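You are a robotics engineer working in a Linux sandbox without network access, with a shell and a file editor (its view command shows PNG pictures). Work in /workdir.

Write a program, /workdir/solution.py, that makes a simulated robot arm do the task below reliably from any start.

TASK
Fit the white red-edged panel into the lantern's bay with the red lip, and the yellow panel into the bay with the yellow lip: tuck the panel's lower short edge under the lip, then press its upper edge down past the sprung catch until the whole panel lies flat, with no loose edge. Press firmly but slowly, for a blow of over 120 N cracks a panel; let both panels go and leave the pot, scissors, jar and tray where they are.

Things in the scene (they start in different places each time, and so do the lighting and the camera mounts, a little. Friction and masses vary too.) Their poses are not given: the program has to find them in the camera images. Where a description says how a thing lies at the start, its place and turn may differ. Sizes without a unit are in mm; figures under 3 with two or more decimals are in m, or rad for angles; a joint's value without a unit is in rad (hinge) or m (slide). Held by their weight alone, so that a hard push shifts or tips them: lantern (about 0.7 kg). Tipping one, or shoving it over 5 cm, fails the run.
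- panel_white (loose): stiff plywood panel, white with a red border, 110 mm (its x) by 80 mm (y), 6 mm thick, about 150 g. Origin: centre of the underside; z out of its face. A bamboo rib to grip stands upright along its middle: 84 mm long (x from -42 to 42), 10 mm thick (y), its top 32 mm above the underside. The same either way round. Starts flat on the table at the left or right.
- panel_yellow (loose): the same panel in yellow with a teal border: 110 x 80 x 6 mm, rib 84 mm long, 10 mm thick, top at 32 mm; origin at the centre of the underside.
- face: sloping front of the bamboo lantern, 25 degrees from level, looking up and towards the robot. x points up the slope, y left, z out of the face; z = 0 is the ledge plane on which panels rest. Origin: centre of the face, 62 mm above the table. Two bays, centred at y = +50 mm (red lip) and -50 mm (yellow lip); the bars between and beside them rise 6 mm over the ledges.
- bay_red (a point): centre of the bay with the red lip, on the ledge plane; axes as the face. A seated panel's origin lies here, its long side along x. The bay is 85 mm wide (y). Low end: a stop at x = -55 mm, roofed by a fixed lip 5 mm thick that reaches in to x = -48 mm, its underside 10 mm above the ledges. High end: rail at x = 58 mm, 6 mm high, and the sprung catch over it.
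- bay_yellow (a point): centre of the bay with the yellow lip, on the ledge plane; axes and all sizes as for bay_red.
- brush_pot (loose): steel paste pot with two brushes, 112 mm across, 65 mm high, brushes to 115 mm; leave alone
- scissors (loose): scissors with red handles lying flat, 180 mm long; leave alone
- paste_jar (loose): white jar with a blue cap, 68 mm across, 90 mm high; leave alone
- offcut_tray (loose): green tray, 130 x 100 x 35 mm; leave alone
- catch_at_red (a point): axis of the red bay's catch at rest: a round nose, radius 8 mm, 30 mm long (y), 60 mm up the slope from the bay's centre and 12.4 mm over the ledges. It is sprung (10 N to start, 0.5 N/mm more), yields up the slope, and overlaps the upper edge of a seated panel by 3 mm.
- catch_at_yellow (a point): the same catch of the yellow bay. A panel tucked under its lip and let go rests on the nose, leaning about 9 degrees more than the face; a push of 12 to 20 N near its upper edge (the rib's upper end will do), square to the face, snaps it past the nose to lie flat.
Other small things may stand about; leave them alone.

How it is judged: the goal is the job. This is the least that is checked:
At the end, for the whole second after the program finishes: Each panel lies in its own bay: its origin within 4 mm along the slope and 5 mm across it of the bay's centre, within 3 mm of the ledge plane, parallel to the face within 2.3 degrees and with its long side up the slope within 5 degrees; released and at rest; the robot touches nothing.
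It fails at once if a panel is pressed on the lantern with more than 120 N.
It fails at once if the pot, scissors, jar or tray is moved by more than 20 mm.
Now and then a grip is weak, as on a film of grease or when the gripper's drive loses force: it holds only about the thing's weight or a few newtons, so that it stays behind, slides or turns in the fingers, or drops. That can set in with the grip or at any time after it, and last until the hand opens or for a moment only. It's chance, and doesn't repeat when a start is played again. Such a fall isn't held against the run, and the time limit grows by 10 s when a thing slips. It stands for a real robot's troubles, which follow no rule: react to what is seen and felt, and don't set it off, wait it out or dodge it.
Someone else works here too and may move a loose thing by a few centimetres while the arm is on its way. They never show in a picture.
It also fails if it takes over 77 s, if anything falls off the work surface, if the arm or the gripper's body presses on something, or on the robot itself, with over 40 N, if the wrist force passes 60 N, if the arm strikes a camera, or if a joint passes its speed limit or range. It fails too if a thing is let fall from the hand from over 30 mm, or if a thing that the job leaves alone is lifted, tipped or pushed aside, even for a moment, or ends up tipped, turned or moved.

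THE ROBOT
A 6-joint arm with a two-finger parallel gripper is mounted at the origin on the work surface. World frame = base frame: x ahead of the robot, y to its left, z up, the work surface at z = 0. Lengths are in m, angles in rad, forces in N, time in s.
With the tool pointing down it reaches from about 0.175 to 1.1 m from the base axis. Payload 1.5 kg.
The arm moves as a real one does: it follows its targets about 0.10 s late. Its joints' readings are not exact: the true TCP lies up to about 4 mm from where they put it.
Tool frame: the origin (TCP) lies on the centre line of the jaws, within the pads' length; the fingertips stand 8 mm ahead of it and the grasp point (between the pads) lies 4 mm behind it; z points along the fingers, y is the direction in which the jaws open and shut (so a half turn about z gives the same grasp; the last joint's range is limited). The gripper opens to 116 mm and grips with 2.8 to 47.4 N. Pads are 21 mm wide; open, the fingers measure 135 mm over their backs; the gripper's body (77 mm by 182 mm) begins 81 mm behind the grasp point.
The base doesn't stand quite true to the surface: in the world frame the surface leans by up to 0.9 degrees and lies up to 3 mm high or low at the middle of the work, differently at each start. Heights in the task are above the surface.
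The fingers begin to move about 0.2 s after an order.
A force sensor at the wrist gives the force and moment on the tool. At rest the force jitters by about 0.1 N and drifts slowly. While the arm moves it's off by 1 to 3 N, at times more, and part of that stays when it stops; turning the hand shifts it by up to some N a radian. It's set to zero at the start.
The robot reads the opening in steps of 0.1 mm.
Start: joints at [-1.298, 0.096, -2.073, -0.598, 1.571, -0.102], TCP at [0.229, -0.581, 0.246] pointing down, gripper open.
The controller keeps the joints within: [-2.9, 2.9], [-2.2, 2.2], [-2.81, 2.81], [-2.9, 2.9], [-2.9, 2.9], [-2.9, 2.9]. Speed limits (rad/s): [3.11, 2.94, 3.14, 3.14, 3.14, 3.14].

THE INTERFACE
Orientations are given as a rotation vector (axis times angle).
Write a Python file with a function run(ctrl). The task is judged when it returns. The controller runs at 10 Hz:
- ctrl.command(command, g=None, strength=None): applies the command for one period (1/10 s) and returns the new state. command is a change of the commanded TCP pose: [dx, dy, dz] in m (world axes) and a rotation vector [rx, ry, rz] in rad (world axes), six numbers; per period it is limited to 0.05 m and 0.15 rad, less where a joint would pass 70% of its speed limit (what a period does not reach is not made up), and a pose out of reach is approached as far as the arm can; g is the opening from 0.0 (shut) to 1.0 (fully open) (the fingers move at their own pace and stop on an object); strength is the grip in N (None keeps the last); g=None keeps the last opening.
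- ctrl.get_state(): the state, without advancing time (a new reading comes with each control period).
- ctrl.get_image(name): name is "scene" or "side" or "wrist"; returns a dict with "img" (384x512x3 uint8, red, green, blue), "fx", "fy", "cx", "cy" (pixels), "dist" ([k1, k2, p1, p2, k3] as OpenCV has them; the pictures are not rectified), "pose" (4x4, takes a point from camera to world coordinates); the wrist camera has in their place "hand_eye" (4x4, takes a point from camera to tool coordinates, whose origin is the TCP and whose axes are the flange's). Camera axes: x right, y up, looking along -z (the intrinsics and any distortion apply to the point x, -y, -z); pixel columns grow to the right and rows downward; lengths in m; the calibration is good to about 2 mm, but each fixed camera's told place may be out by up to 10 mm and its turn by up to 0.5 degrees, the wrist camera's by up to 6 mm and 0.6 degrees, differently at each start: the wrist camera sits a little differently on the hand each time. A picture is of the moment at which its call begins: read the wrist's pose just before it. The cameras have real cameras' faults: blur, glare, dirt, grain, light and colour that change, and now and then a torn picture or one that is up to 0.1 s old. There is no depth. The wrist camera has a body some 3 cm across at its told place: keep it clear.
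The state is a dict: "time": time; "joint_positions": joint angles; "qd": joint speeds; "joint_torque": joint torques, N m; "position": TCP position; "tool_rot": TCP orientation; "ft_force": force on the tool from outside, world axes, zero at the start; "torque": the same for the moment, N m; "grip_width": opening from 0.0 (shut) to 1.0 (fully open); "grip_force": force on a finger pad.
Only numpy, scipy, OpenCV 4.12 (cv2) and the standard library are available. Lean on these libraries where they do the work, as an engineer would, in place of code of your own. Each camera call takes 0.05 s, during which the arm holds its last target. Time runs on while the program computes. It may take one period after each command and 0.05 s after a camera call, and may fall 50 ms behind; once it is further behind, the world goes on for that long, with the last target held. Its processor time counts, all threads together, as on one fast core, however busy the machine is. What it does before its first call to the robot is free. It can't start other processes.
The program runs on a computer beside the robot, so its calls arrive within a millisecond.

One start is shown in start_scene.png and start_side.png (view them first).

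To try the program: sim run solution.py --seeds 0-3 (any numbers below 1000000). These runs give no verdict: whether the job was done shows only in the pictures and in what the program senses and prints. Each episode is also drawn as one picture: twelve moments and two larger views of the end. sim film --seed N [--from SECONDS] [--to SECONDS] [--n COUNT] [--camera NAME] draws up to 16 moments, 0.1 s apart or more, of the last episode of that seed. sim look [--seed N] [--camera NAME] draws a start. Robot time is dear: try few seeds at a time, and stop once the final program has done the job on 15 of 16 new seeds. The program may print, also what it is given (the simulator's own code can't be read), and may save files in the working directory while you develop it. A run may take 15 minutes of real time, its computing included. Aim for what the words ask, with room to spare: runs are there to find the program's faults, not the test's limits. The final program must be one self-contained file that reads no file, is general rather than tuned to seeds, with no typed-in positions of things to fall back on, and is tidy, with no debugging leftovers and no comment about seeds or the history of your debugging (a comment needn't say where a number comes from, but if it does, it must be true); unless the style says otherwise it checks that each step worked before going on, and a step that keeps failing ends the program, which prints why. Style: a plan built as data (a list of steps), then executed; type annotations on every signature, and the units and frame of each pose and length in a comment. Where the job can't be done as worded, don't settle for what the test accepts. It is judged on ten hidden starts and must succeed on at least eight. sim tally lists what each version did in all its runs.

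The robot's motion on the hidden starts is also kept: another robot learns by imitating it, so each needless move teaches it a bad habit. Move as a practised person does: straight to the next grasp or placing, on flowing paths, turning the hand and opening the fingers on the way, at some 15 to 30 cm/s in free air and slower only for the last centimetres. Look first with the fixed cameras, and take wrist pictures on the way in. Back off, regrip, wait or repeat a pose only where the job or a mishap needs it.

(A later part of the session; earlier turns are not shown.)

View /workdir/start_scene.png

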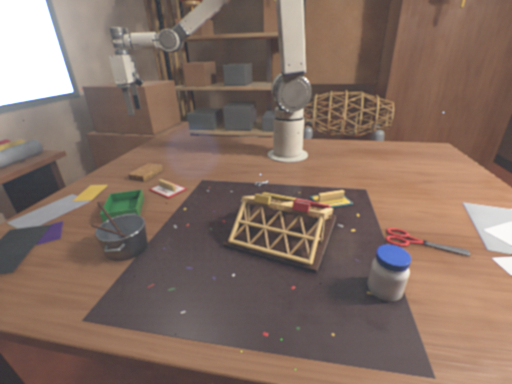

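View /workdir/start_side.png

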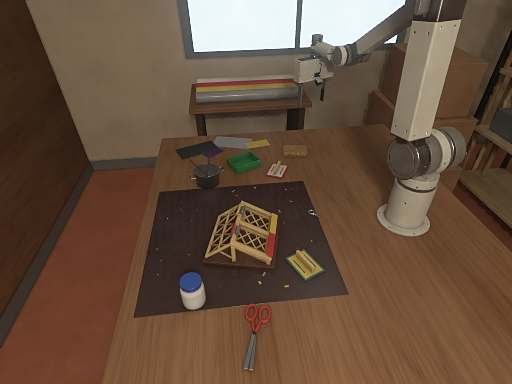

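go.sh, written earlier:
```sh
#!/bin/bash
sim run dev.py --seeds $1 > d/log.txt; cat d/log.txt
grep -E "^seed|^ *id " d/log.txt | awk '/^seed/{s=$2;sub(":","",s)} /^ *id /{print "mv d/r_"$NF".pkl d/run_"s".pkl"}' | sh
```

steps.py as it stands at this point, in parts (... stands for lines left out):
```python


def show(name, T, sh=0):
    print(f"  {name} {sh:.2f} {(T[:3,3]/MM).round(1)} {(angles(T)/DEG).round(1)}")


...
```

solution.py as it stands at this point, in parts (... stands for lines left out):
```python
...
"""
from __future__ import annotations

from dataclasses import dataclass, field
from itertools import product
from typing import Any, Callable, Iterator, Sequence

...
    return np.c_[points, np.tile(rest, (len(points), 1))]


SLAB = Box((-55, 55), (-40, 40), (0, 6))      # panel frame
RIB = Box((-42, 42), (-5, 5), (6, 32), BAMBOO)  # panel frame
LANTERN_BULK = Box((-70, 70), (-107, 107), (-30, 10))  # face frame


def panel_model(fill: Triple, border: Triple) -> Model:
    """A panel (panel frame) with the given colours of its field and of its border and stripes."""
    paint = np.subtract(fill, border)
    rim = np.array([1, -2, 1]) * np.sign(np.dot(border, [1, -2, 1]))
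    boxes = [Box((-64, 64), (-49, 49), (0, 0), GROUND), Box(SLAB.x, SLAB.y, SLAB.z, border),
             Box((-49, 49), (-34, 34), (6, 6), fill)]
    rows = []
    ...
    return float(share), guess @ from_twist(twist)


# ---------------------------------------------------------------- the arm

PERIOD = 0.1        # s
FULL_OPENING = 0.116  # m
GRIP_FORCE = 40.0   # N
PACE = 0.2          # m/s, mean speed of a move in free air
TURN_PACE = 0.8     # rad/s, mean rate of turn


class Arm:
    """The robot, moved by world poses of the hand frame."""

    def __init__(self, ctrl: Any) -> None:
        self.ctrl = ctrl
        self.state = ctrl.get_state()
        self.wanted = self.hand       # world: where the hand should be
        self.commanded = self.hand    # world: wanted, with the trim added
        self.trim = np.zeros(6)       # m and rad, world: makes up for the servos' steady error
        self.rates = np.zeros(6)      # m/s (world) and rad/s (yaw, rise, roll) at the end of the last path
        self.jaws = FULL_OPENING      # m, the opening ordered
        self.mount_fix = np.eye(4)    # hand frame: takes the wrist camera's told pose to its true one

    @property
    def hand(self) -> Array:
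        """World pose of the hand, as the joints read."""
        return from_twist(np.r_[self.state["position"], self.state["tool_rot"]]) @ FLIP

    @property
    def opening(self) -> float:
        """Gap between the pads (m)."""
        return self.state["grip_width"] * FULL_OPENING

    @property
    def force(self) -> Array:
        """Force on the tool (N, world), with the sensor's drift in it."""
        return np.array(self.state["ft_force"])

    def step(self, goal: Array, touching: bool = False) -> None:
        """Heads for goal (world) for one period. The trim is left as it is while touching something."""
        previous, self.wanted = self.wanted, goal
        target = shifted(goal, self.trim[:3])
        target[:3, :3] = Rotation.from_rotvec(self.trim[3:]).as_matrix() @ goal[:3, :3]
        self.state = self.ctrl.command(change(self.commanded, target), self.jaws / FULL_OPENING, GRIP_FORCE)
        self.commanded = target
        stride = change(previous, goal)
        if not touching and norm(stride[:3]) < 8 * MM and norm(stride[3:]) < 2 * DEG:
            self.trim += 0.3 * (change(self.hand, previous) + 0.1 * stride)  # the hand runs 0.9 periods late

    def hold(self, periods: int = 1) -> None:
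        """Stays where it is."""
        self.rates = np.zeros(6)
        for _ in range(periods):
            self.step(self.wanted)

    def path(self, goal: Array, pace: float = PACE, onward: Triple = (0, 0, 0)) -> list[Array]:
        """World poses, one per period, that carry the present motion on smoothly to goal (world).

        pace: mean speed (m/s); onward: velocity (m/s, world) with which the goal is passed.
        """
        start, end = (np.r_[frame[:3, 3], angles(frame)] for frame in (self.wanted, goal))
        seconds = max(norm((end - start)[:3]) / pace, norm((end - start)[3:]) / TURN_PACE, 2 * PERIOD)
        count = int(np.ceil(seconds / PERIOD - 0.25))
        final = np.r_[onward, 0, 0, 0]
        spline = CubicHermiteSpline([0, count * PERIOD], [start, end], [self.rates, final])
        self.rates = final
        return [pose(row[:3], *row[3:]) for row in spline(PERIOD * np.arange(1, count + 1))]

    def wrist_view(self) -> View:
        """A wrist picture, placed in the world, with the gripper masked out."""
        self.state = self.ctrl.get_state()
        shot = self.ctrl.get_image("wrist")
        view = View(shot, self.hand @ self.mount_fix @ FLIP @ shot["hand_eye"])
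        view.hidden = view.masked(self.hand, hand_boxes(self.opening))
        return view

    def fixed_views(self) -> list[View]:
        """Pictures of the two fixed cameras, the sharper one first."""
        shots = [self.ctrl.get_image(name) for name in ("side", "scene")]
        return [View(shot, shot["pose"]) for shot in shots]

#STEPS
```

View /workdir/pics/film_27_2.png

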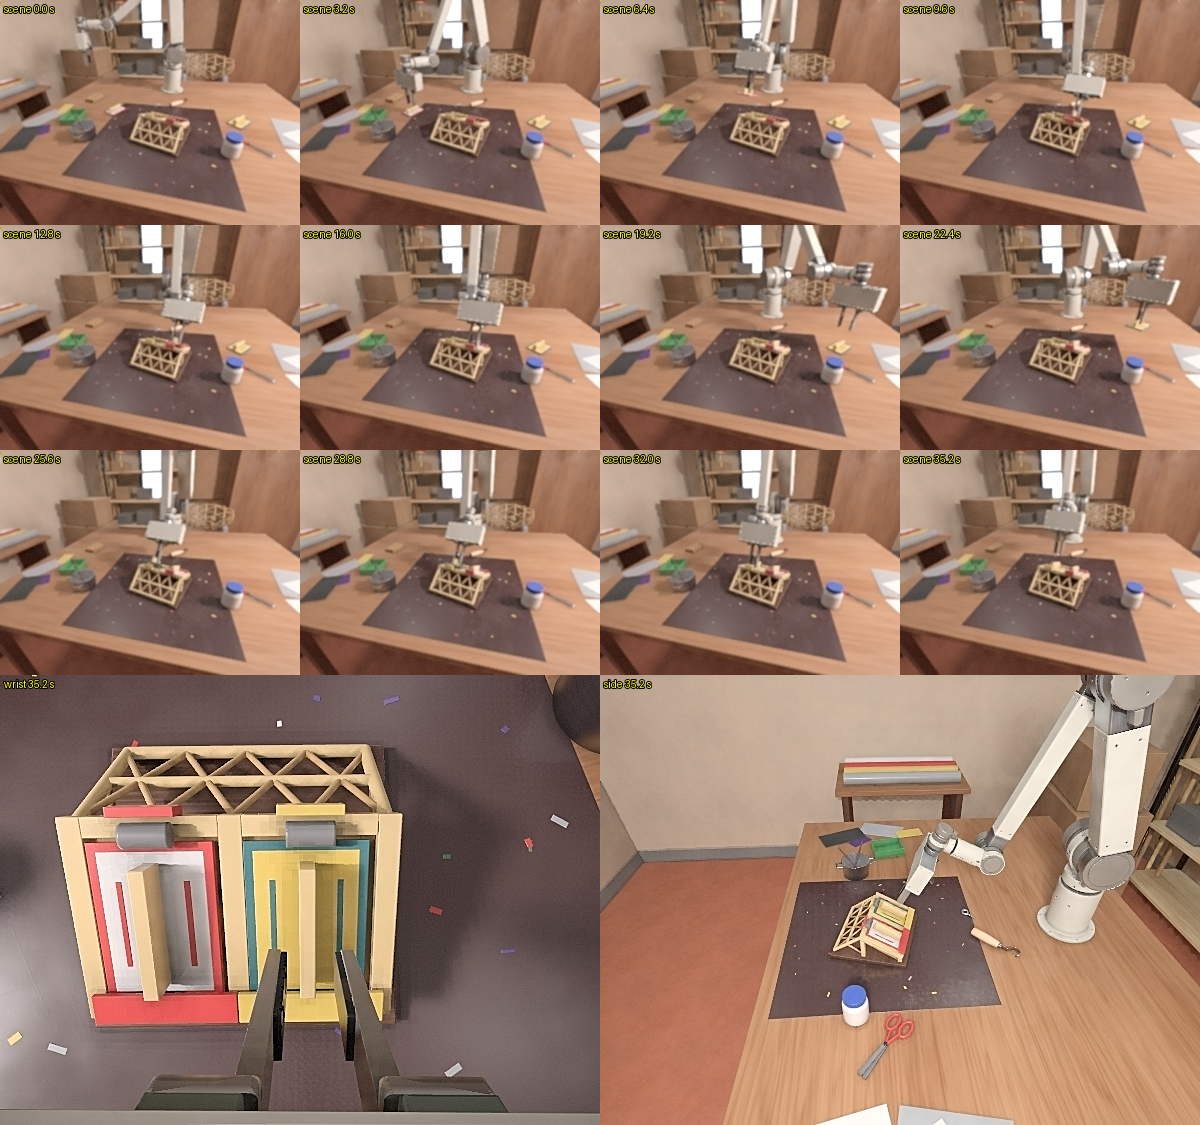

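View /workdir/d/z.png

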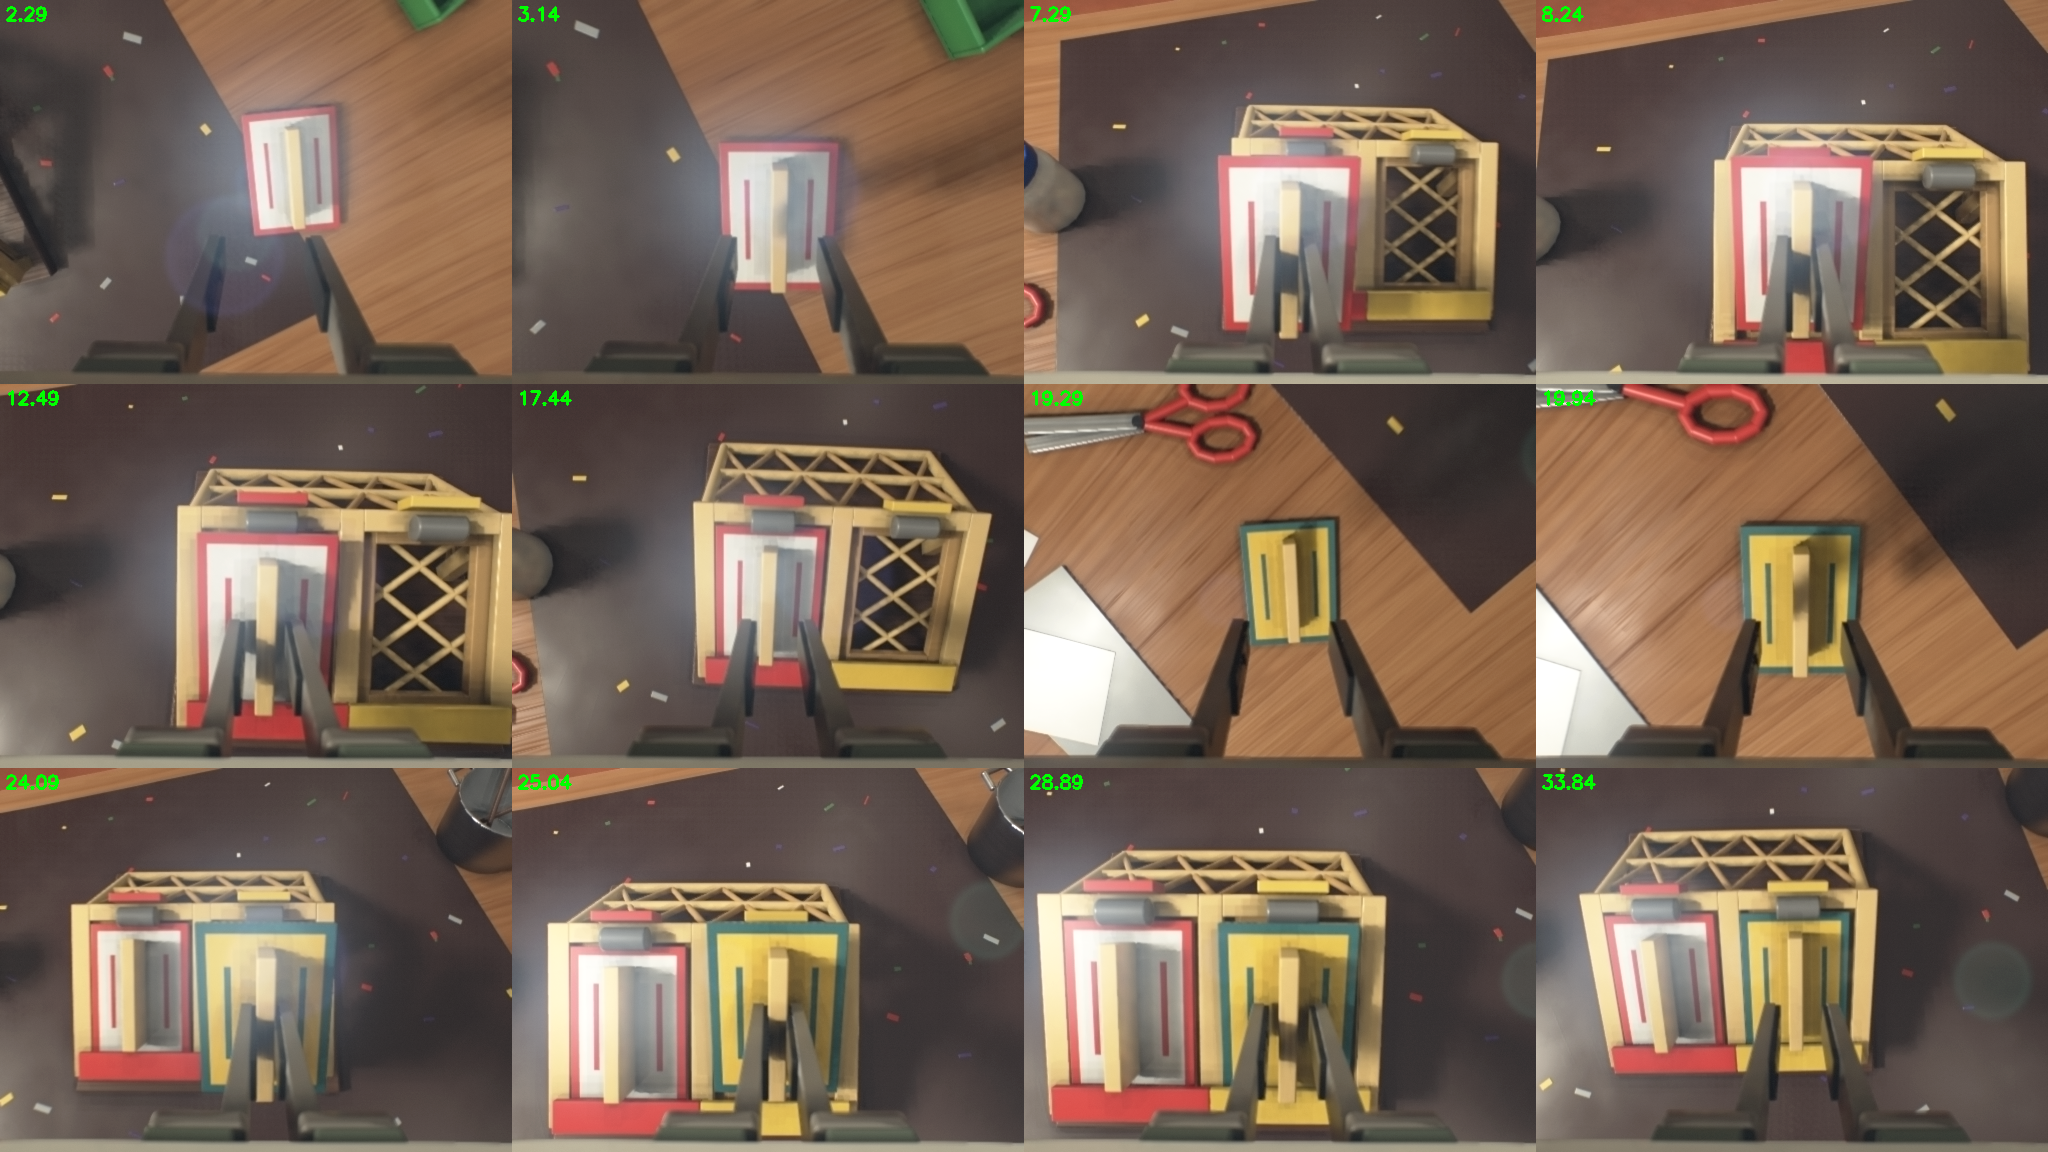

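```bash
cd /workdir; python - <<'E'
s=open('solution.py').read()
s=s[:s.index('# ---------------------------------------------------------------- the arm')]
s=s.replace('''def panel_model(fill: Triple, border: Triple) -> Model:
    """A panel (panel frame) with the given colours of its field and of its border and stripes."""
    paint = np.subtract(fill, border)
    rim = np.array([1, -2, 1]) * np.sign(np.dot(border, [1, -2, 1]))
''','''def panel_model(fill: Triple, border: Triple, rim: Triple) -> Model:
    """A panel (panel frame); rim is the RGB direction that tells its border from any background."""
    paint = np.subtract(fill, border)
''').replace('from itertools','from enum import Enum, auto\nfrom itertools').replace('from dataclasses','from collections import Counter\nfrom dataclasses')
s=s.replace('''SLAB = Box((-55, 55), (-40, 40), (0, 6))      # panel frame
RIB = Box((-42, 42), (-5, 5), (6, 32), BAMBOO)  # panel frame
LANTERN_BULK = Box((-70, 70), (-107, 107), (-30, 10))  # face frame
''','''SLAB = Box((-55, 55), (-40, 40), (0, 6))               # panel frame
RIB = Box((-42, 42), (-5, 5), (6, 32), BAMBOO)         # panel frame
LANTERN_BULK = Box((-70, 70), (-107, 107), (-30, 10))  # face frame
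LIP_AND_CATCH = [Box((-70, -48), (-50, 50), (10, 15)), Box((52, 68), (-15, 15), (6, 18))]  # bay frame
''')
s+='''# ---------------------------------------------------------------- the arm

PERIOD = 0.1             # s
FULL_OPENING = 116 * MM  # m
GRIP_FORCE = 40.0        # N
PACE = 0.2               # m/s, mean speed of a move in free air
TURN_PACE = 0.85         # rad/s, greatest mean rate of turn
SPRING = 3000.0          # N/m, how firmly the hand keeps to its path while feeling its way


class Arm:
    """The robot, moved by world poses of the hand frame."""

    def __init__(self, ctrl: Any) -> None:
        self.ctrl = ctrl
        self.state = ctrl.get_state()
        self.wanted = self.hand      # world: where the hand should be
        self.commanded = self.hand   # world: wanted, with the trim added
        self.trim = np.zeros(6)      # m and rad, world: makes up for the servos' steady error
        self.rates = np.zeros(6)     # m/s (world) and rad/s (yaw, rise, roll) of wanted
        self.jaws = FULL_OPENING     # m, the opening ordered
        self.tare = np.zeros(3)      # N, world: the force reading when nothing is touched
        self.mount_fix = np.eye(4)   # hand frame: takes the wrist camera's told pose to its true one

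    @property
    def hand(self) -> Array:
        """World pose of the hand, as the joints read."""
        return from_twist(np.r_[self.state["position"], self.state["tool_rot"]]) @ FLIP

    @property
    def opening(self) -> float:
        """Gap between the pads (m)."""
        return self.state["grip_width"] * FULL_OPENING

    @property
    def force(self) -> Array:
        """Force on the tool (N, world) gained since the last zero_force()."""
        return self.state["ft_force"] - self.tare

    def zero_force(self) -> None:
        """Takes the present force reading to mean no contact."""
        self.tare = np.array(self.state["ft_force"])

    def step(self, goal: Array, springy: bool = False) -> None:
        """Heads for goal (world) for one period; if springy, it gives way to force alike in all directions."""
        previous, self.wanted = self.wanted, goal
        target = shifted(goal, self.trim[:3])
        target[:3, :3] = Rotation.from_rotvec(self.trim[3:]).as_matrix() @ goal[:3, :3]
        self.state = self.ctrl.command(change(self.commanded, target), self.jaws / FULL_OPENING, GRIP_FORCE)
        self.commanded = target
        stride = change(previous, goal)
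        if norm(stride[:3]) < 10 * MM and norm(stride[3:]) < 3 * DEG:
            error = change(self.hand, previous) + 0.1 * stride  # the hand runs about 0.9 periods late
            if springy:
                error[:3] += self.force / SPRING
            self.trim += 0.3 * error

    def moving(self, goal: Array, pace: float = PACE, onward: Triple = (0, 0, 0), springy: bool = False
               ) -> Iterator[float]:
        """Carries the present motion on smoothly to goal (world), yielding the time left after each period.

        pace: mean speed (m/s); onward: velocity (m/s, world) with which the goal is passed.
        """
        start, end = (np.r_[frame[:3, 3], angles(frame)] for frame in (self.wanted, goal))
        seconds = max(norm((end - start)[:3]) / pace, norm((end - start)[3:]) / TURN_PACE, 2 * PERIOD)
        times = PERIOD * np.arange(1, np.ceil(seconds / PERIOD - 0.25) + 1)
        spline = CubicHermiteSpline([0, times[-1]], [start, end], [self.rates, np.r_[onward, 0, 0, 0]])
        for time, row, self.rates in zip(times, spline(times), spline(times, 1)):
            self.step(pose(row[:3], *row[3:]), springy)
            yield times[-1] - time

    def move(self, goal: Array, pace: float = PACE, onward: Triple = (0, 0, 0)) -> None:
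        """Runs moving() to its end."""
        for _ in self.moving(goal, pace, onward):
            pass

    def hold(self, periods: int = 1, springy: bool = False) -> None:
        """Stays where it is."""
        self.rates = np.zeros(6)
        for _ in range(periods):
            self.step(self.wanted, springy)

    def brake(self) -> None:
        """Comes smoothly to rest."""
        if self.rates.any():
            row = np.r_[self.wanted[:3, 3], angles(self.wanted)] + self.rates * PERIOD
            self.move(pose(row[:3], *row[3:]))
        self.hold()

    def give_way(self) -> None:
        """Stops pushing: drops the rest of the path and takes the present pose as the one wanted."""
        self.wanted, self.trim = self.hand, np.zeros(6)
        self.hold()

    def wrist_view(self) -> View:
        """A wrist picture, placed in the world, with the gripper masked out."""
        self.state = self.ctrl.get_state()
        shot = self.ctrl.get_image("wrist")
        view = View(shot, self.hand @ self.mount_fix @ FLIP @ shot["hand_eye"])
        view.hidden = view.masked(self.hand, hand_boxes(self.opening))
        return view

    def fixed_views(self) -> list[View]:
        """Pictures of the two fixed cameras, the sharper one first."""
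        shots = [self.ctrl.get_image(name) for name in ("side", "scene")]
        return [View(shot, shot["pose"]) for shot in shots]


# ---------------------------------------------------------------- the cell and what is known of it

SLOPE = 25 * DEG                      # of the face
FACE_HEIGHT = 62 * MM                 # world z of the face's centre
LOW_EDGE = pose((-55 * MM, 0, 0))     # panel frame: the underside's lower short edge
GRASP = pose((0, 0, 20 * MM))         # panel frame: the hand on the rib, fingertips 6 mm off the face
GOOD_FIT = 0.6                        # share of edge points that must agree
ALL_YAWS = [pose(yaw=a * DEG) for a in range(-90, 90, 15)]  # a panel is the same either way round


class Trouble(Enum):
    """Ways in which a step fails; REMEDIES says what is done about each."""
    NO_SURVEY = auto()
    LOST = auto()
    WEAK_GRIP = auto()
    SLIPPED = auto()
    NOT_LINED_UP = auto()
    NOT_FLAT = auto()


class StepFailed(Exception):
    """A step's check did not pass."""

    def __init__(self, trouble: Trouble, why: str) -> None:
        super().__init__(why)
        self.trouble = trouble


@dataclass(eq=False)
class Panel:
    """A panel and where it was last seen."""
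    name: str
    model: Model
    bay_y: float                               # m, face frame: centre of its bay
    place: Array = field(default_factory=pose)  # world: where it lies, or lay before it was picked up
    held: Array = field(default_factory=pose)   # hand frame: how it sits in the fingers


@dataclass
class Cell:
    """The arm, the panels and the lantern."""
    arm: Arm
    panels: list[Panel]
    face: Array = field(default_factory=pose)  # world: the lantern's face, as last seen

    def bay(self, panel: Panel) -> Array:
        """World pose of a panel's bay."""
        return self.face @ pose((0, panel.bay_y, 0))

    def in_bay(self, panel: Panel) -> Array:
        """Pose of a lying panel in its bay's frame."""
        return inv(self.bay(panel)) @ panel.place

    def hand_for(self, panel: Panel, stage: Array) -> Array:
        """World pose of the hand that puts the held panel at stage (bay frame)."""
        return self.bay(panel) @ stage @ inv(panel.held)


def leaning(x: float, z: float, lean: float) -> Array:
    """Pose (bay frame) of a panel whose low edge is at x, z (mm) and which leans by lean (degrees)."""
    return pose((x * MM, 0, z * MM), rise=lean * DEG) @ inv(LOW_EDGE)


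def within(frame: Array, shift: Triple, turn: Triple) -> bool:
    """Whether a pose is within shift (mm along x, y, z) and turn (degrees of yaw, rise, roll) of its parent."""
    return bool(np.all(np.abs(np.r_[frame[:3, 3] / MM, angles(frame) / DEG]) < np.r_[shift, turn]))


def is_tucked(in_bay: Array) -> bool:
    """Whether a panel (pose in the bay frame) has its low edge under the lip, ready for pressing."""
    return within(inv(LOW_EDGE) @ in_bay @ LOW_EDGE, (5, 4.5, 4), (5, 14, 4))


def on_lantern(panel: Panel) -> bool:
    """Whether a lying panel is too high to be on the table."""
    return panel.place[2, 3] > 35 * MM


def best(results: Sequence[tuple[float, Array]]) -> tuple[float, Array]:
    """The (score, pose) pair with the highest score."""
    return max(results, key=lambda result: result[0])


def search_table(views: list[View], face: Array, panel: Panel) -> tuple[float, Array]:
    """Best match (score, world pose) of a panel anywhere on the work area, in the fixed cameras."""
    for view in views:
        view.hidden = view.masked(face, [LANTERN_BULK])
    halves = [pose((0.45, y, 0)) for y in (-0.26, 0.26)]  # world
    return best([search(views, panel.model, half, (0.24, 0.27), ALL_YAWS) for half in halves])


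def see_lying(view: View, panel: Panel) -> bool:
    """Updates panel.place from a wrist picture, looking wider if it has been moved."""
    sigma = (10, 10, 10, 5, 5, 10) if on_lantern(panel) else (10, 10, 10, 1.5, 1.5, 10)
    share, place = fit(view, panel.model, panel.place, sigma)
    for reach, turns in ((0.06, ALL_YAWS[4:9]), (0.1, ALL_YAWS)):
        if share < 0.85:
            _, guess = search([view], panel.model, panel.place, (reach, reach), turns)
            share, place = best([(share, place), fit(view, panel.model, guess, sigma, (8, 6, 4, 2))])
    DBG("lying", place, share)
    if share > GOOD_FIT:
        panel.place = place
    return share > GOOD_FIT


def see_held(view: View, hand: Array, panel: Panel) -> bool:
    """Updates panel.held from a wrist picture taken at hand (world), and masks the panel out of it."""
    sigma = (10, 2, 10, 0.4, 15, 0.4)
    share, place = fit(view, panel.model, hand @ panel.held, sigma)
    if share < 0.8:
        level = hand @ inv(GRASP)
        guesses = [search([view], panel.model, level, (0.05, 0.004), [pose(rise=a * DEG) for a in rises])[1]
                   for rises in ((-55, -40, -25), (-12, 0, 12), (25, 40, 55))]
        share, place = best([(share, place)] + [fit(view, panel.model, g, sigma, (12, 8, 6, 4, 2)) for g in guesses])
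    DBG("held", inv(hand) @ place, share)
    if share > GOOD_FIT:
        panel.held = inv(hand) @ place
    view.hidden = view.masked(hand @ panel.held, [SLAB, RIB])
    return share > GOOD_FIT


def see_lantern(view: View, cell: Cell, afresh: bool = False) -> bool:
    """Updates cell.face from a wrist picture; afresh if the last estimate may be a centimetre out."""
    sigma = (10, 10, 10, 0.7, 0.7, 3)
    share, face = (0.0, cell.face) if afresh else fit(view, LANTERN, cell.face, sigma)
    if share < 0.8:
        _, guess = search([view], LANTERN, cell.face, (0.06, 0.06), [pose()])
        share, face = best([(share, face), fit(view, LANTERN, guess, sigma, (10, 6, 4, 2))])
    DBG("face", face, share)
    if share > GOOD_FIT:
        cell.face = face
    return share > GOOD_FIT


def see_in_bay(cell: Cell, panel: Panel) -> bool:
    """Updates cell.face and panel.place from one wrist picture of the panel let go in its bay."""
    view = cell.arm.wrist_view()
    if not see_lantern(view, cell):
        return False
    bay = cell.bay(panel)
    view.hidden = view.masked(bay, LIP_AND_CATCH)
    share, place = best([fit(view, panel.model, bay @ leaning(-54.5, 0, lean), (2, 3, 2, 2, 5, 2), (6, 3, 2))
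                         for lean in (0, 9)])
    DBG("in bay", inv(bay) @ place, share)
    if share > GOOD_FIT:
        panel.place = place
    return share > GOOD_FIT


# ---------------------------------------------------------------- the steps

PICK_OPENING = 46 * MM                # m
PRESS_OPENING = 24 * MM               # m: the fingers straddle the rib
LOOK = pose((0, 0, 125 * MM))         # panel frame: the hand passing its first wrist picture
NEAR = pose((0, 0, 55 * MM))          # panel frame: the hand passing its last one, clear of the rib
OVER = leaning(-52, 55, 15)           # bay frame: the carried panel, clear of everything on the face
READY = leaning(-39, 13, 15)          # bay frame: the panel just above the bars
LANDED = leaning(-44, 1.5, 14.5)      # bay frame: its low edge at the ledges, short of the lip
TUCKED = leaning(-54, 1, 11)          # bay frame: its low edge at the stop, its top just off the catch
POISED = pose((37 * MM, 0, 33 * MM))  # bay frame: the hand just above the leaning panel's upper end
CLEAR = pose((10 * MM, 0, 80 * MM))   # bay frame: the hand drawn back, with the whole face in view
FLAT_LEVEL = 14 * MM                  # bay z of the hand when its fingertips are on a seated panel


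def survey(cell: Cell, _: Panel | None) -> None:
    """Finds the lantern and the panels, and places the wrist camera by the fingers that it sees."""
    arm = cell.arm
    views, wrist = arm.fixed_views(), arm.wrist_view()
    wrist.hidden[:] = 0
    share, seen = fit(wrist, fingers_model(), arm.hand, (5, 5, 5, 0.2, 0.2, 0.3), (14, 8, 4, 2, 2))
    DBG("mount", inv(seen) @ arm.hand, share)
    if share < GOOD_FIT:
        raise StepFailed(Trouble.NO_SURVEY, "the wrist camera does not show the fingers")
    arm.mount_fix = inv(seen) @ arm.hand @ arm.mount_fix
    score, face = search(views[:1], LANTERN, pose((0.58, 0, FACE_HEIGHT)), (0.22, 0.25),
                         [pose(yaw=a * DEG, rise=SLOPE) for a in range(-40, 41, 8)], 5 * MM)
    share, cell.face = fit(views[0], LANTERN, face, (10, 10, 2, 0.3, 1, 3), (3, 2, 2))
    DBG(f"face {score:.2f}", cell.face, share)
    if score < 0.45:
        raise StepFailed(Trouble.NO_SURVEY, "the lantern is not seen")
    for panel in cell.panels:
        score, panel.place = search_table(views, cell.face, panel)
        DBG(panel.name, panel.place, score)
        if score < 0.3:
            raise StepFailed(Trouble.NO_SURVEY, f"the {panel.name} panel is not seen")


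def face_handily(cell: Cell, panel: Panel) -> None:
    """Of a panel's two like ways round, takes the one that needs the least turning of the wrist."""
    x, y = panel.place[:2, 3]
    radial, now, lantern = np.arctan2(y, x), angles(cell.arm.wanted)[0], angles(cell.face)[0]

    def turning(place: Array) -> float:
        """Cost of gripping the panel at place (world), high near the last joint's limit."""
        yaw = angles(place)[0]
        return abs(yaw - now) + 1.5 * abs(yaw - lantern) + 100 * (abs(yaw - radial) > 145 * DEG)

    panel.place = min((panel.place, panel.place @ pose(yaw=np.pi)), key=turning)


def reach(cell: Cell, panel: Panel) -> None:
    """Goes over the panel, opening and turning the hand, and sights it on the way down."""
    arm = cell.arm
    arm.jaws = PICK_OPENING
    face_handily(cell, panel)
    if not within(inv(panel.place) @ arm.wanted, (25, 25, 200), (30, 30, 30)):
        if arm.wanted[2, 3] < 0.1:
            arm.move(shifted(arm.wanted, (0, 0, 0.12 - arm.wanted[2, 3])), 0.13, (0, 0, 0.1))
        arm.move(panel.place @ LOOK, onward=-0.11 * panel.place[:3, 2])
        if not (see_lying(arm.wrist_view(), panel) or see_again(cell, panel)):
            raise StepFailed(Trouble.LOST, "the panel is not where it was seen")
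        face_handily(cell, panel)


def see_again(cell: Cell, panel: Panel) -> bool:
    """Stops for a second wrist picture of a lying panel, when the first was of no use."""
    cell.arm.brake()
    return see_lying(cell.arm.wrist_view(), panel)


def descend(cell: Cell, panel: Panel) -> None:
    """Lowers the open fingers on either side of the rib."""
    arm = cell.arm
    for _ in range(3):
        aimed = panel.place
        arm.move(aimed @ NEAR, 0.11, -0.06 * aimed[:3, 2])
        if not (see_lying(arm.wrist_view(), panel) or see_again(cell, panel)):
            raise StepFailed(Trouble.LOST, "the panel is not under the hand")
        if within(inv(aimed) @ panel.place, (15, 10, 20), (12, 12, 12)):
            break
        arm.brake()
    arm.zero_force()
    for time_left in arm.moving(panel.place @ GRASP, 0.06):
        if arm.force @ panel.place[:3, 2] > 6:
            arm.give_way()
            if (inv(panel.place) @ arm.hand)[2, 3] > 28 * MM:
                raise StepFailed(Trouble.LOST, "the fingers met something above the panel")
            break
        if time_left < 1.5 * PERIOD:
            arm.jaws = 0.0


def has_rib(arm: Arm) -> bool:
    """Whether the fingers stand as far apart as the rib is thick."""
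    return 7 * MM < arm.opening < 13 * MM


def grip(cell: Cell, panel: Panel) -> None:
    """Closes on the rib."""
    arm = cell.arm
    arm.jaws = 0.0
    for _ in range(10):
        arm.hold(springy=True)
        if has_rib(arm) and arm.state["grip_force"] > GRIP_FORCE / 2:
            panel.held = inv(GRASP)
            return
    trouble = Trouble.WEAK_GRIP if has_rib(arm) else Trouble.LOST
    raise StepFailed(trouble, f"the fingers closed to {arm.opening / MM:.1f} mm with {arm.state['grip_force']:.0f} N")


def carry_to(cell: Cell, goal: Array, pace: float = PACE, onward: Triple = (0, 0, 0)) -> None:
    """Moves the hand to goal (world), as Arm.move does, watching that the panel stays in it."""
    for _ in cell.arm.moving(goal, pace, onward):
        if not has_rib(cell.arm):
            raise StepFailed(Trouble.LOST, "the panel left the fingers")


def lift(cell: Cell, panel: Panel) -> None:
    """Raises the panel clear of its neighbours and checks that it has come along unshifted."""
    arm = cell.arm
    if on_lantern(panel):
        drawn_out = panel.place @ LOW_EDGE @ pose((12 * MM, 0, 2 * MM), rise=6 * DEG) @ inv(LOW_EDGE)
        carry_to(cell, drawn_out @ GRASP, 0.03)
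        carry_to(cell, shifted(arm.wanted, 0.045 * cell.face[:3, 2]), 0.1)
    else:
        toward = change(arm.wanted, cell.bay(panel))[:3] * (1, 1, 0)
        toward /= norm(toward)
        carry_to(cell, shifted(arm.wanted, (0, 0, 0.085) + 0.012 * toward), 0.12, (0, 0, 0.1) + 0.08 * toward)
    see_held(arm.wrist_view(), arm.hand, panel)
    if not on_lantern(panel) and not within(GRASP @ panel.held, (12, 6, 6), (5, 7, 5)):
        raise StepFailed(Trouble.SLIPPED, "the panel has shifted in the fingers")


def see_both(cell: Cell, panel: Panel, afresh: bool) -> None:
    """Measures the held panel and the lantern in one wrist picture, so that mounting errors cancel."""
    arm = cell.arm
    view = arm.wrist_view()
    if not see_held(view, arm.hand, panel):
        raise StepFailed(Trouble.NOT_LINED_UP, "the panel is not seen in the fingers")
    if not within(GRASP @ pose(rise=-6 * DEG) @ panel.held, (35, 8, 16), (5, 19, 5)):
        raise StepFailed(Trouble.SLIPPED, "the panel sits too badly in the fingers to be tucked")
    if not see_lantern(view, cell, afresh):
        raise StepFailed(Trouble.NOT_LINED_UP, "the lantern is not seen")


def carry(cell: Cell, panel: Panel) -> None:
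    """Brings the panel over its bay, tilting it on the way."""
    carry_to(cell, cell.hand_for(panel, OVER), onward=-0.06 * cell.face[:3, 2])
    see_both(cell, panel, afresh=True)


def line_up(cell: Cell, panel: Panel) -> None:
    """Comes down to just above the bars and takes the picture that the tuck is aimed by."""
    arm = cell.arm
    for _ in range(3):
        carry_to(cell, cell.hand_for(panel, READY), 0.07)
        arm.hold(2)
        see_both(cell, panel, afresh=False)
        if within(inv(cell.hand_for(panel, READY)) @ arm.hand, (6, 4, 8), (3, 4, 3)):
            return
    raise StepFailed(Trouble.NOT_LINED_UP, "the panel does not stay lined up with its bay")


def tuck(cell: Cell, panel: Panel) -> None:
    """Sweeps the low edge down to the ledges and under the lip."""
    arm, bay = cell.arm, cell.bay(panel)
    arm.zero_force()
    for stage, pace, onward in ((LANDED, 0.025, -0.016 * bay[:3, 0]), (TUCKED, 0.018, np.zeros(3))):
        for _ in arm.moving(cell.hand_for(panel, stage), pace, onward, springy=True):
            DBG2("tuck", inv(bay) @ arm.hand @ panel.held @ LOW_EDGE, arm.force @ bay[:3, :3])
            if not has_rib(arm):
                raise StepFailed(Trouble.LOST, "the panel left the fingers")
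            if norm(arm.force) > 14:
                arm.give_way()
                raise StepFailed(Trouble.NOT_LINED_UP, "the panel met something on its way under the lip")
    arm.hold(springy=True)
    DBG2("tuck", inv(bay) @ arm.hand @ panel.held @ LOW_EDGE, arm.force @ bay[:3, :3])
    if (inv(bay) @ arm.hand @ panel.held @ LOW_EDGE)[0, 3] > -49 * MM:
        raise StepFailed(Trouble.NOT_LINED_UP, "the panel stopped short of the lip")


def release(cell: Cell, panel: Panel) -> None:
    """Lets the panel down on to the catch and checks that it lies under the lip."""
    arm = cell.arm
    arm.jaws = PRESS_OPENING
    arm.hold(4, springy=True)
    panel.place = arm.hand @ panel.held
    if not any(see_in_bay(cell, panel) and is_tucked(cell.in_bay(panel)) for _ in range(2)):
        raise StepFailed(Trouble.LOST, "the panel did not stay under the lip")


def press(cell: Cell, panel: Panel) -> None:
    """Pushes the upper end past the catch, straight down so that the lantern is not shoved along."""
    arm, bay = cell.arm, cell.bay(panel)
    poised = shifted(bay @ POISED, cell.in_bay(panel)[1, 3] * bay[:3, 1])
    down = np.array([0, 0, -1.0])  # world
    arm.move(poised, 0.06, 0.015 * down)
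    arm.zero_force()
    for _ in arm.moving(shifted(poised, 0.034 * down), 0.015, 0.01 * down, springy=True):
        push, level = arm.force @ bay[:3, 2], (inv(bay) @ arm.hand)[2, 3]
        DBG2("press", inv(bay) @ arm.hand, arm.force @ bay[:3, :3])
        if push > 35 or (push > 8 and level < FLAT_LEVEL + 4 * MM):
            break
    arm.rates = np.zeros(6)


def withdraw(cell: Cell, panel: Panel) -> None:
    """Draws the hand back and checks on the way that the panel lies flat in its bay."""
    arm = cell.arm
    arm.move(cell.bay(panel) @ CLEAR, 0.11, 0.06 * cell.face[:3, 2])
    for _ in range(3):
        seen = see_in_bay(cell, panel)
        if seen and within(cell.in_bay(panel), (3.5, 4.5, 3), (4, 2.3, 2.3)):
            return
        arm.brake()
    if seen and is_tucked(cell.in_bay(panel)):
        raise StepFailed(Trouble.NOT_FLAT, "the panel does not lie flat")
    raise StepFailed(Trouble.LOST, "the panel is not in its bay")


def find(cell: Cell, panel: Panel) -> None:
    """Opens the empty hand, draws it back if it is close to anything, and looks for the panel."""
    arm = cell.arm
    arm.jaws = PICK_OPENING
    arm.brake()
    arm.hold(3)
    over_lantern = within(inv(cell.face) @ arm.hand, (140, 190, 300), (180, 180, 180))
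    lack = 0.09 - (inv(cell.face) @ arm.hand)[2, 3] if over_lantern else 0.075 - arm.hand[2, 3]  # m
    if lack > 5 * MM:
        arm.move(arm.wanted @ pose((0, 0, min(lack, 0.08))), 0.1)
        arm.hold()
    view = arm.wrist_view()
    planes = [pose((*arm.hand[:2, 3], 0))]  # world
    if over_lantern:
        see_lantern(view, cell)
        planes += [cell.face @ pose((0, y, 8 * MM)) for y in (-0.05, 0.05)]
    guesses = [search([view], panel.model, plane, (0.16, 0.16), ALL_YAWS)[1] for plane in planes]
    share, place = best([fit(view, panel.model, g, (10, 10, 20, 15, 15, 10), (12, 10, 8, 6, 4, 2)) for g in guesses])
    DBG("found", place, share)
    if share < GOOD_FIT:
        score, place = search_table(arm.fixed_views(), cell.face, panel)
        DBG("found fixed", place, score)
        if score < 0.45:
            raise StepFailed(Trouble.LOST, "the panel is not seen lying face up")
    panel.place = place @ pose(yaw=np.pi * (place[:3, 0] @ cell.face[:3, 0] < 0))
    if is_tucked(cell.in_bay(panel)):
        raise StepFailed(Trouble.NOT_FLAT, "the panel lies under its lip, not yet pressed")


def loosen(cell: Cell, _: Panel) -> None:
    """Opens the fingers a little, for a fresh grip."""
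    cell.arm.jaws = PRESS_OPENING
    cell.arm.hold(4)


def set_down(cell: Cell, panel: Panel) -> None:
    """Lays the panel back on the table where it was picked up."""
    arm = cell.arm
    arm.brake()
    spot = panel.place  # world
    if norm(change(spot, arm.hand)[:2]) > 0.06:
        carry_to(cell, shifted(arm.wanted, (0, 0, max(0.0, 0.15 - arm.wanted[2, 3]))), 0.1, (0, 0, 0.05))
        carry_to(cell, shifted(spot, (0, 0, 0.1)) @ inv(panel.held), onward=(0, 0, -0.1))
    carry_to(cell, shifted(spot, (0, 0, 0.02)) @ inv(panel.held), 0.11, (0, 0, -0.03))
    arm.zero_force()
    for _ in arm.moving(shifted(spot, (0, 0, -2 * MM)) @ inv(panel.held), 0.03, springy=True):
        if arm.force[2] > 5:
            break
    arm.hold(springy=True)


def back_out(cell: Cell, panel: Panel) -> None:
    """Takes the panel back the way it came, if it has gone below the bars."""
    cell.arm.brake()
    if (inv(cell.bay(panel)) @ cell.arm.hand @ panel.held @ LOW_EDGE)[2, 3] < 8 * MM:
        carry_to(cell, cell.hand_for(panel, leaning(-40, 4, 15)), 0.03, 0.02 * cell.face[:3, 2])
        carry_to(cell, cell.hand_for(panel, READY), 0.04)
    cell.arm.hold()
    see_both(cell, panel, afresh=True)


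def hover(cell: Cell, panel: Panel) -> None:
    """Goes over the bay with the fingers ready to straddle the rib, and checks the tuck."""
    cell.arm.jaws = PRESS_OPENING
    cell.arm.move(cell.bay(panel) @ CLEAR, 0.12)
    cell.arm.hold(2)
    if not (see_in_bay(cell, panel) and is_tucked(cell.in_bay(panel))):
        raise StepFailed(Trouble.LOST, "the panel is not under its lip")


# ---------------------------------------------------------------- the plan

Action = Callable[[Cell, Any], None]
SEATING: list[Action] = [press, withdraw]
PLACING: list[Action] = [line_up, tuck, release, *SEATING]
CARRYING: list[Action] = [grip, lift, carry, *PLACING]
FITTING: list[Action] = [reach, descend, *CARRYING]
REMEDIES: dict[Trouble, list[Action]] = {  # each replaces what was left to do with that panel
    Trouble.NO_SURVEY: [survey],
    Trouble.LOST: [find, *FITTING],
    Trouble.WEAK_GRIP: [loosen, *CARRYING],
    Trouble.SLIPPED: [set_down, find, *FITTING],
    Trouble.NOT_LINED_UP: [back_out, *PLACING],
    Trouble.NOT_FLAT: [hover, *SEATING],
}
MOST_FAILURES = 4  # of one step


@dataclass(frozen=True)
class Step:
    """One action, and the panel that it concerns."""
    action: Action
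    panel: Panel | None = None

    def __str__(self) -> str:
        return self.action.__name__ + (f" ({self.panel.name} panel)" if self.panel else "")


def execute(cell: Cell, plan: list[Step]) -> bool:
    """Runs the steps in order, splicing in the remedy when one fails. False if one keeps failing."""
    failures: Counter[Step] = Counter()
    while plan:
        step, *plan = plan
        try:
            DBG3(step, cell)
            step.action(cell, step.panel)
        except StepFailed as failure:
            failures[step] += 1
            print(f"{step} failed: {failure}")
            if failures[step] == MOST_FAILURES:
                print(f"Giving up: {step} has failed {MOST_FAILURES} times.")
                return False
            plan = ([Step(action, step.panel) for action in REMEDIES[failure.trouble]]
                    + [later for later in plan if later.panel is not step.panel])
    return True


def run(ctrl: Any) -> None:
    """Surveys the table, then fits the nearer panel and the other one."""
    cell = Cell(Arm(ctrl), [Panel("white", panel_model(WHITE, RED, (1, -2, 1)), 50 * MM),
                            Panel("yellow", panel_model(YELLOW, TEAL, (-1, 1, 0)), -50 * MM)])
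    if not execute(cell, [Step(survey)]):
        return
    order = sorted(cell.panels, key=lambda panel: norm(change(cell.arm.hand, panel.place)[:3]))
    if execute(cell, [Step(action, panel) for panel in order for action in FITTING]):
        print("Both panels lie flat in their bays.")
    cell.arm.brake()
'''
open('src.py','w').write(s)
E
cat >> wrap.py <<'E'
VERB = 1
def DBG(name, T, sh): print(f"    {name} {sh:.2f} {(T[:3,3]/MM).round(1)} {(angles(T)/DEG).round(1)}")
def DBG2(name, T, f):
    if VERB: print(f"      {name} {(T[:3,3]/MM).round(1)} {(angles(T)/DEG).round(1)} F {f.round(1)}")
def DBG3(step, cell): print(f"{cell.arm.state['time']:.2f} {step}")
E
cat > mk.sh <<'E'
cat src.py wrap.py > dev.py; grep -v '^ *DBG' src.py > solution.py
E
sh mk.sh; ./go.sh 2
```

```text
seed 2: ran (37.85 s, 0.2 s of it while the program computed)
  peaks (forces smoothed over 0.04 s; joint_speed as a share of its limit): {'wrist_N': 13.92, 'joint_speed': 0.39}; upsets: ['panel_white was moved 19 mm at 1.7 s']
  printed:
    0.00 survey
        mount 1.00 [4.7 0.8 0.1] [0.2 0.  0.2]
        face 0.76 0.82 [600.1  35.1  61.9] [-14.   25.2  -0.7]
        white 0.75 [ 454. -288.    0.] [-30.  -0.   0.]
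        yellow 0.78 [462. 408.   0.] [-45.  -0.   0.]
    0.10 reach (white panel)
        lying 1.00 [ 456.  -322.7    1.3] [-24.1   0.6   0.3]
    2.30 descend (white panel)
        lying 1.00 [ 455.8 -322.8   -0.4] [-24.    0.    0.6]
    3.70 grip (white panel)
    4.20 lift (white panel)
        held 1.00 [ -0.3   0.2 -20.4] [-0.   0.2  0.1]
    4.90 carry (white panel)
        held 0.97 [  0.    0.2 -20.2] [0.1 0.1 0.1]
        face 0.96 [588.7  22.8  64.1] [-14.1  25.1   0.5]
    7.05 line_up (white panel)
        held 1.00 [ -0.2   0.1 -20.6] [-0.  -0.2  0.2]
        face 0.99 [588.9  22.6  63.8] [-14.1  25.2   0.6]
    7.90 tuck (white panel)
          tuck [-38.1  -1.1  12.7] [-0.1 14.7 -0. ] F [0.4 0.2 0.1]
          tuck [-38.1  -1.   12.6] [-0.2 14.8  0. ] F [ 0.5 -0.1  0.5]
          tuck [-39.1  -0.9  10. ] [-0.1 14.7  0. ] F [0.4 0.1 0.3]
          tuck [-40.9  -0.1   5.9] [-0.  14.6  0. ] F [0.4 0.4 0.1]
          tuck [-43.1   0.7   2.4] [ 0.1 14.4  0. ] F [ 1.  -0.1 -0.7]
          tuck [-44.8   1.2   1. ] [ 0.2 14.4  0. ] F [ 0.7 -0.3  3.1]
          tuck [-45.1   1.9   0.9] [ 0.2 14.3  0.1] F [ 1.2 -0.6  4.2]
          tuck [-46.1   2.4   0.7] [ 0.1 13.6  0.1] F [ 3.  -3.1  7.3]
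          tuck [-48.8   3.4   1.2] [ 0.2 12.5  0.2] F [ 1.9 -1.3  1.9]
          tuck [-53.4   3.    2.1] [ 0.3 11.3  0.2] F [-0.2  0.3 -0.3]
          tuck [-54.7   1.    3.3] [ 0.1 11.   0.1] F [1.7 0.2 0.2]
    9.05 release (white panel)
        face 0.87 [588.2  23.3  63.7] [-14.   25.2   0.6]
        in bay 1.00 [ 0.2 -2.3 10.6] [0.1 9.2 0.4]
    9.45 press (white panel)
          press [40.2 -2.1 34.9] [-0.1  0.5  0.1] F [ 0.1  0.4 -0.6]
          press [39.9 -2.  34.3] [-0.   0.3  0.1] F [-0.7  0.5 -0.4]
          press [38.9 -2.  33.2] [0.  0.2 0.1] F [-0.6  0.5  0. ]
          press [37.5 -2.2 30.6] [0. 0. 0.] F [-0.7 -1.1 11.7]
          press [38.4 -1.8 29.4] [0.  0.3 0.1] F [ 2.8 -0.  13. ]
          press [38.3 -1.8 28.7] [-0.   0.4  0.1] F [ 6.  -0.7 11.2]
          press [38.2 -1.8 28.2] [-0.   0.5  0.2] F [ 7.1 -0.6  9.8]
          press [37.  -1.9 26.9] [0.  0.3 0.1] F [5.4 0.3 7.4]
          press [34.8 -2.1 24.5] [0.  0.  0.1] F [1.7 0.8 3.1]
          press [32.3 -2.5 21.6] [ 0.1 -0.2 -0. ] F [1.7 0.9 2.5]
          press [30.8 -2.6 19.3] [-0.  -0.2 -0. ] F [0.4 1.  1. ]
          press [27.8 -3.4 16.6] [-0.  -0.4 -0.1] F [-0.4  0.3 -0.2]
          press [25.6 -3.9 14.8] [-0.1 -0.4 -0.2] F [-0.6  0.3 -0.5]
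          press [25.8 -3.9 14.1] [-0.1 -0.1 -0.1] F [-0.6  0.3  7.9]
          press [26.2 -3.8 13.9] [-0.1  0.2 -0.1] F [ 0.9  0.2 13.3]
    11.70 withdraw (white panel)
        face 0.93 [590.   23.3  64.1] [-14.2  25.3   0.6]
        in bay 1.00 [ 0.4 -2.4  2. ] [-0.  -0.5  0.7]
    12.40 reach (yellow panel)
        lying 0.94 [451.7 402.5   7.9] [-40.6   0.2   0.5]
    14.25 descend (yellow panel)
        lying 1.00 [451.6 402.7   7. ] [-40.5  -0.1   0.6]
    15.55 grip (yellow panel)
    16.05 lift (yellow panel)
        held 1.00 [ -1.6   0.1 -20.9] [ 0.  -0.1  0.1]
    16.75 carry (yellow panel)
        held 0.95 [ -1.2   0.2 -20.4] [0.1 0.1 0.3]
        face 0.97 [589.9  22.8  63.5] [-14.4  25.2   0.6]
    18.90 line_up (yellow panel)
        held 1.00 [ -1.4   0.1 -20.8] [ 0.  -0.4  0.3]
        face 1.00 [590.   22.7  63.1] [-14.3  25.3   0.7]
    19.85 tuck (yellow panel)
          tuck [-38.6  -0.2  13.5] [-0.1 14.5 -0.2] F [0.2 0.3 0. ]
          tuck [-39.2  -0.2  12.8] [-0.1 14.5 -0.2] F [-0.1  0.2  0.3]
          tuck [-40.2  -0.2   9.7] [-0.  14.5 -0.2] F [-0.1  0.7  0.2]
          tuck [-41.6  -0.1   5.5] [ 0.  14.4 -0.2] F [0.1 0.  0. ]
          tuck [-43.2   0.    2.1] [ 0.  14.4 -0.1] F [ 0.4  0.4 -0.4]
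          tuck [-44.1  -0.    1. ] [-0.  14.4 -0. ] F [0.8 0.2 4.4]
          tuck [-44.2   0.1   0.9] [-0.  14.4  0. ] F [1.3 0.  5.9]
          tuck [-45.    0.4   0.6] [ 0.  13.7  0.1] F [2.1 0.4 8.4]
          tuck [-47.4   0.5   1.2] [ 0.1 12.6  0.1] F [6.3 0.6 2.8]
          tuck [-51.9   0.3   1.8] [ 0.1 11.4  0. ] F [-0.1 -0.4  0.3]
          tuck [-54.5   0.    3. ] [ 0.  10.8  0. ] F [ 2.4  0.5 -0.2]
    21.00 release (yellow panel)
        face 0.96 [589.3  22.9  63.1] [-14.4  25.3   0.7]
        in bay 1.00 [-0.  -0.2 10.7] [-0.   8.2  0.5]
    21.40 press (yellow panel)
          press [40.3 -0.  35.1] [-0.   0.6  0. ] F [-0.3 -0.3 -1.1]
          press [40.  -0.1 34.4] [0.  0.4 0. ] F [-0.5  0.1 -1. ]
          press [38.4 -0.1 32.7] [0.1 0.1 0. ] F [-0.8 -0.4 -1. ]
          press [38.1 -0.1 30.6] [0.1 0.2 0. ] F [ 1.2 -0.7 12.6]
          press [38.3 -0.1 29. ] [0.1 0.3 0. ] F [ 4.8 -0.9  9.8]
          press [38. -0. 28.] [0.1 0.4 0. ] F [ 5.2 -0.3  7.2]
          press [36.7 -0.1 26.7] [0.1 0.2 0. ] F [3.4 0.2 4.3]
          press [34.6 -0.2 24.5] [ 0.1 -0.1  0. ] F [1.  0.2 0.8]
          press [33.4 -0.3 22.6] [ 0.1 -0.1  0. ] F [ 1.1 -0.   1.4]
          press [32.2 -0.3 20.6] [ 0. -0.  0.] F [ 1.4 -0.2  1.6]
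          press [29.1 -0.5 18. ] [-0.  -0.3 -0. ] F [-0.5  0.1 -1.5]
          press [26.6 -0.7 16.3] [-0.  -0.3 -0. ] F [-0.7  0.2 -1.2]
          press [25.8 -0.7 15. ] [-0.  -0.3 -0. ] F [-0.5 -0.1 -1. ]
          press [26.2 -0.7 14.7] [-0.   0.1  0. ] F [-0.  -0.7 10.5]
    23.55 withdraw (yellow panel)
        face 0.98 [590.2  22.6  63.5] [-14.2  25.3   0.8]
        in bay 1.00 [ 0.9 -0.2  5.5] [ 0.1 -1.6  0.4]
        face 0.96 [590.2  22.6  63.5] [-14.1  25.1   0.8]
        in bay 0.99 [0.9 0.  6.2] [-0.1 -1.4  1. ]
        face 0.99 [590.2  22.6  63.5] [-14.2  25.    0.7]
        in bay 0.99 [1.  0.  6.4] [-0.1 -1.   0.8]
    withdraw (yellow panel) failed: the panel is not in its bay
    24.90 find (yellow panel)
        face 0.99 [590.2  22.6  63.5] [-14.1  25.    0.7]
        found 0.33 [608.7  82.9  89. ] [-11.5  21.2  -7.9]
        found fixed 0.45 [ 626. -304.    0.] [ 0. -0.  0.]
    25.30 reach (yellow panel)
        lying 0.36 [ 576.5 -334.2    9.2] [ 0.2 -0.5  0.1]
        lying 0.31 [ 579.2 -334.6   15.8] [ 0.3 -0.9  0.4]
    reach (yellow panel) failed: the panel is not where it was seen
    27.30 find (yellow panel)
        found 0.00 [ 682.6 -193.     0. ] [-15.  -0.   0.]
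        found fixed 0.45 [ 318. -512.    0.] [-15.  -0.   0.]
    27.75 reach (yellow panel)
        lying 0.37 [ 309.1 -543.9   25.7] [-8.3 -0.  -0.2]
        lying 0.35 [ 308.8 -543.9   24.2] [-8.2 -0.1 -0.2]
    reach (yellow panel) failed: the panel is not where it was seen
    30.15 find (yellow panel)
        found 0.40 [ 310.8 -544.2   24.2] [-8.4  6.4  0.3]
        found fixed 0.58 [ 318. -508.    0.] [-15.  -0.   0.]
    30.60 reach (yellow panel)
    30.60 descend (yellow panel)
        lying 0.34 [ 309.  -543.8   22.1] [-8.2 -0.   0.1]
        lying 0.31 [ 302.1 -551.8   -4.5] [-8.5  0.2  0.4]
    descend (yellow panel) failed: the panel is not under the hand
    31.70 find (yellow panel)
        found 0.37 [ 310.8 -543.7   23.4] [-8.3  5.2  0.5]
        found fixed 0.57 [ 318. -508.    0.] [-15.  -0.   0.]
    32.55 reach (yellow panel)
    32.55 descend (yellow panel)
        lying 0.31 [ 302.1 -551.9   -7. ] [-8.2  0.2  0.1]
        lying 0.31 [ 302.5 -551.2   -2.9] [-8.4 -0.5  0.3]
    descend (yellow panel) failed: the panel is not under the hand
    33.25 find (yellow panel)
        found 0.37 [ 310.5 -543.9   22.4] [-8.2  4.7 -0.4]
        found fixed 0.57 [ 318. -508.    0.] [-15.  -0.   0.]
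    34.10 reach (yellow panel)
    34.10 descend (yellow panel)
        lying 0.13 [ 304.3 -546.9   13.2] [-14.1  -0.5   0.2]
        lying 0.30 [ 302.4 -551.1   -2.2] [-8.5 -0.5  0.4]
    descend (yellow panel) failed: the panel is not under the hand
    34.85 find (yellow panel)
        found 0.35 [ 308.4 -543.9   21.8] [ -8.4  -0.2 -13.1]
        found fixed 0.57 [ 318. -508.    0.] [-15.  -0.   0.]
    35.70 reach (yellow panel)
    35.70 descend (yellow panel)
        lying 0.11 [ 304.5 -547.1   12.5] [-14.5  -0.2  -0.1]
        lying 0.29 [ 302.7 -551.    -2.5] [-8.5  0.   0.4]
    descend (yellow panel) failed: the panel is not under the hand
    Giving up: descend (yellow panel) has failed 4 times.
    id 000614
seed 2 drawn, picture: /workdir/pics/film_28_2.png
1 run
```

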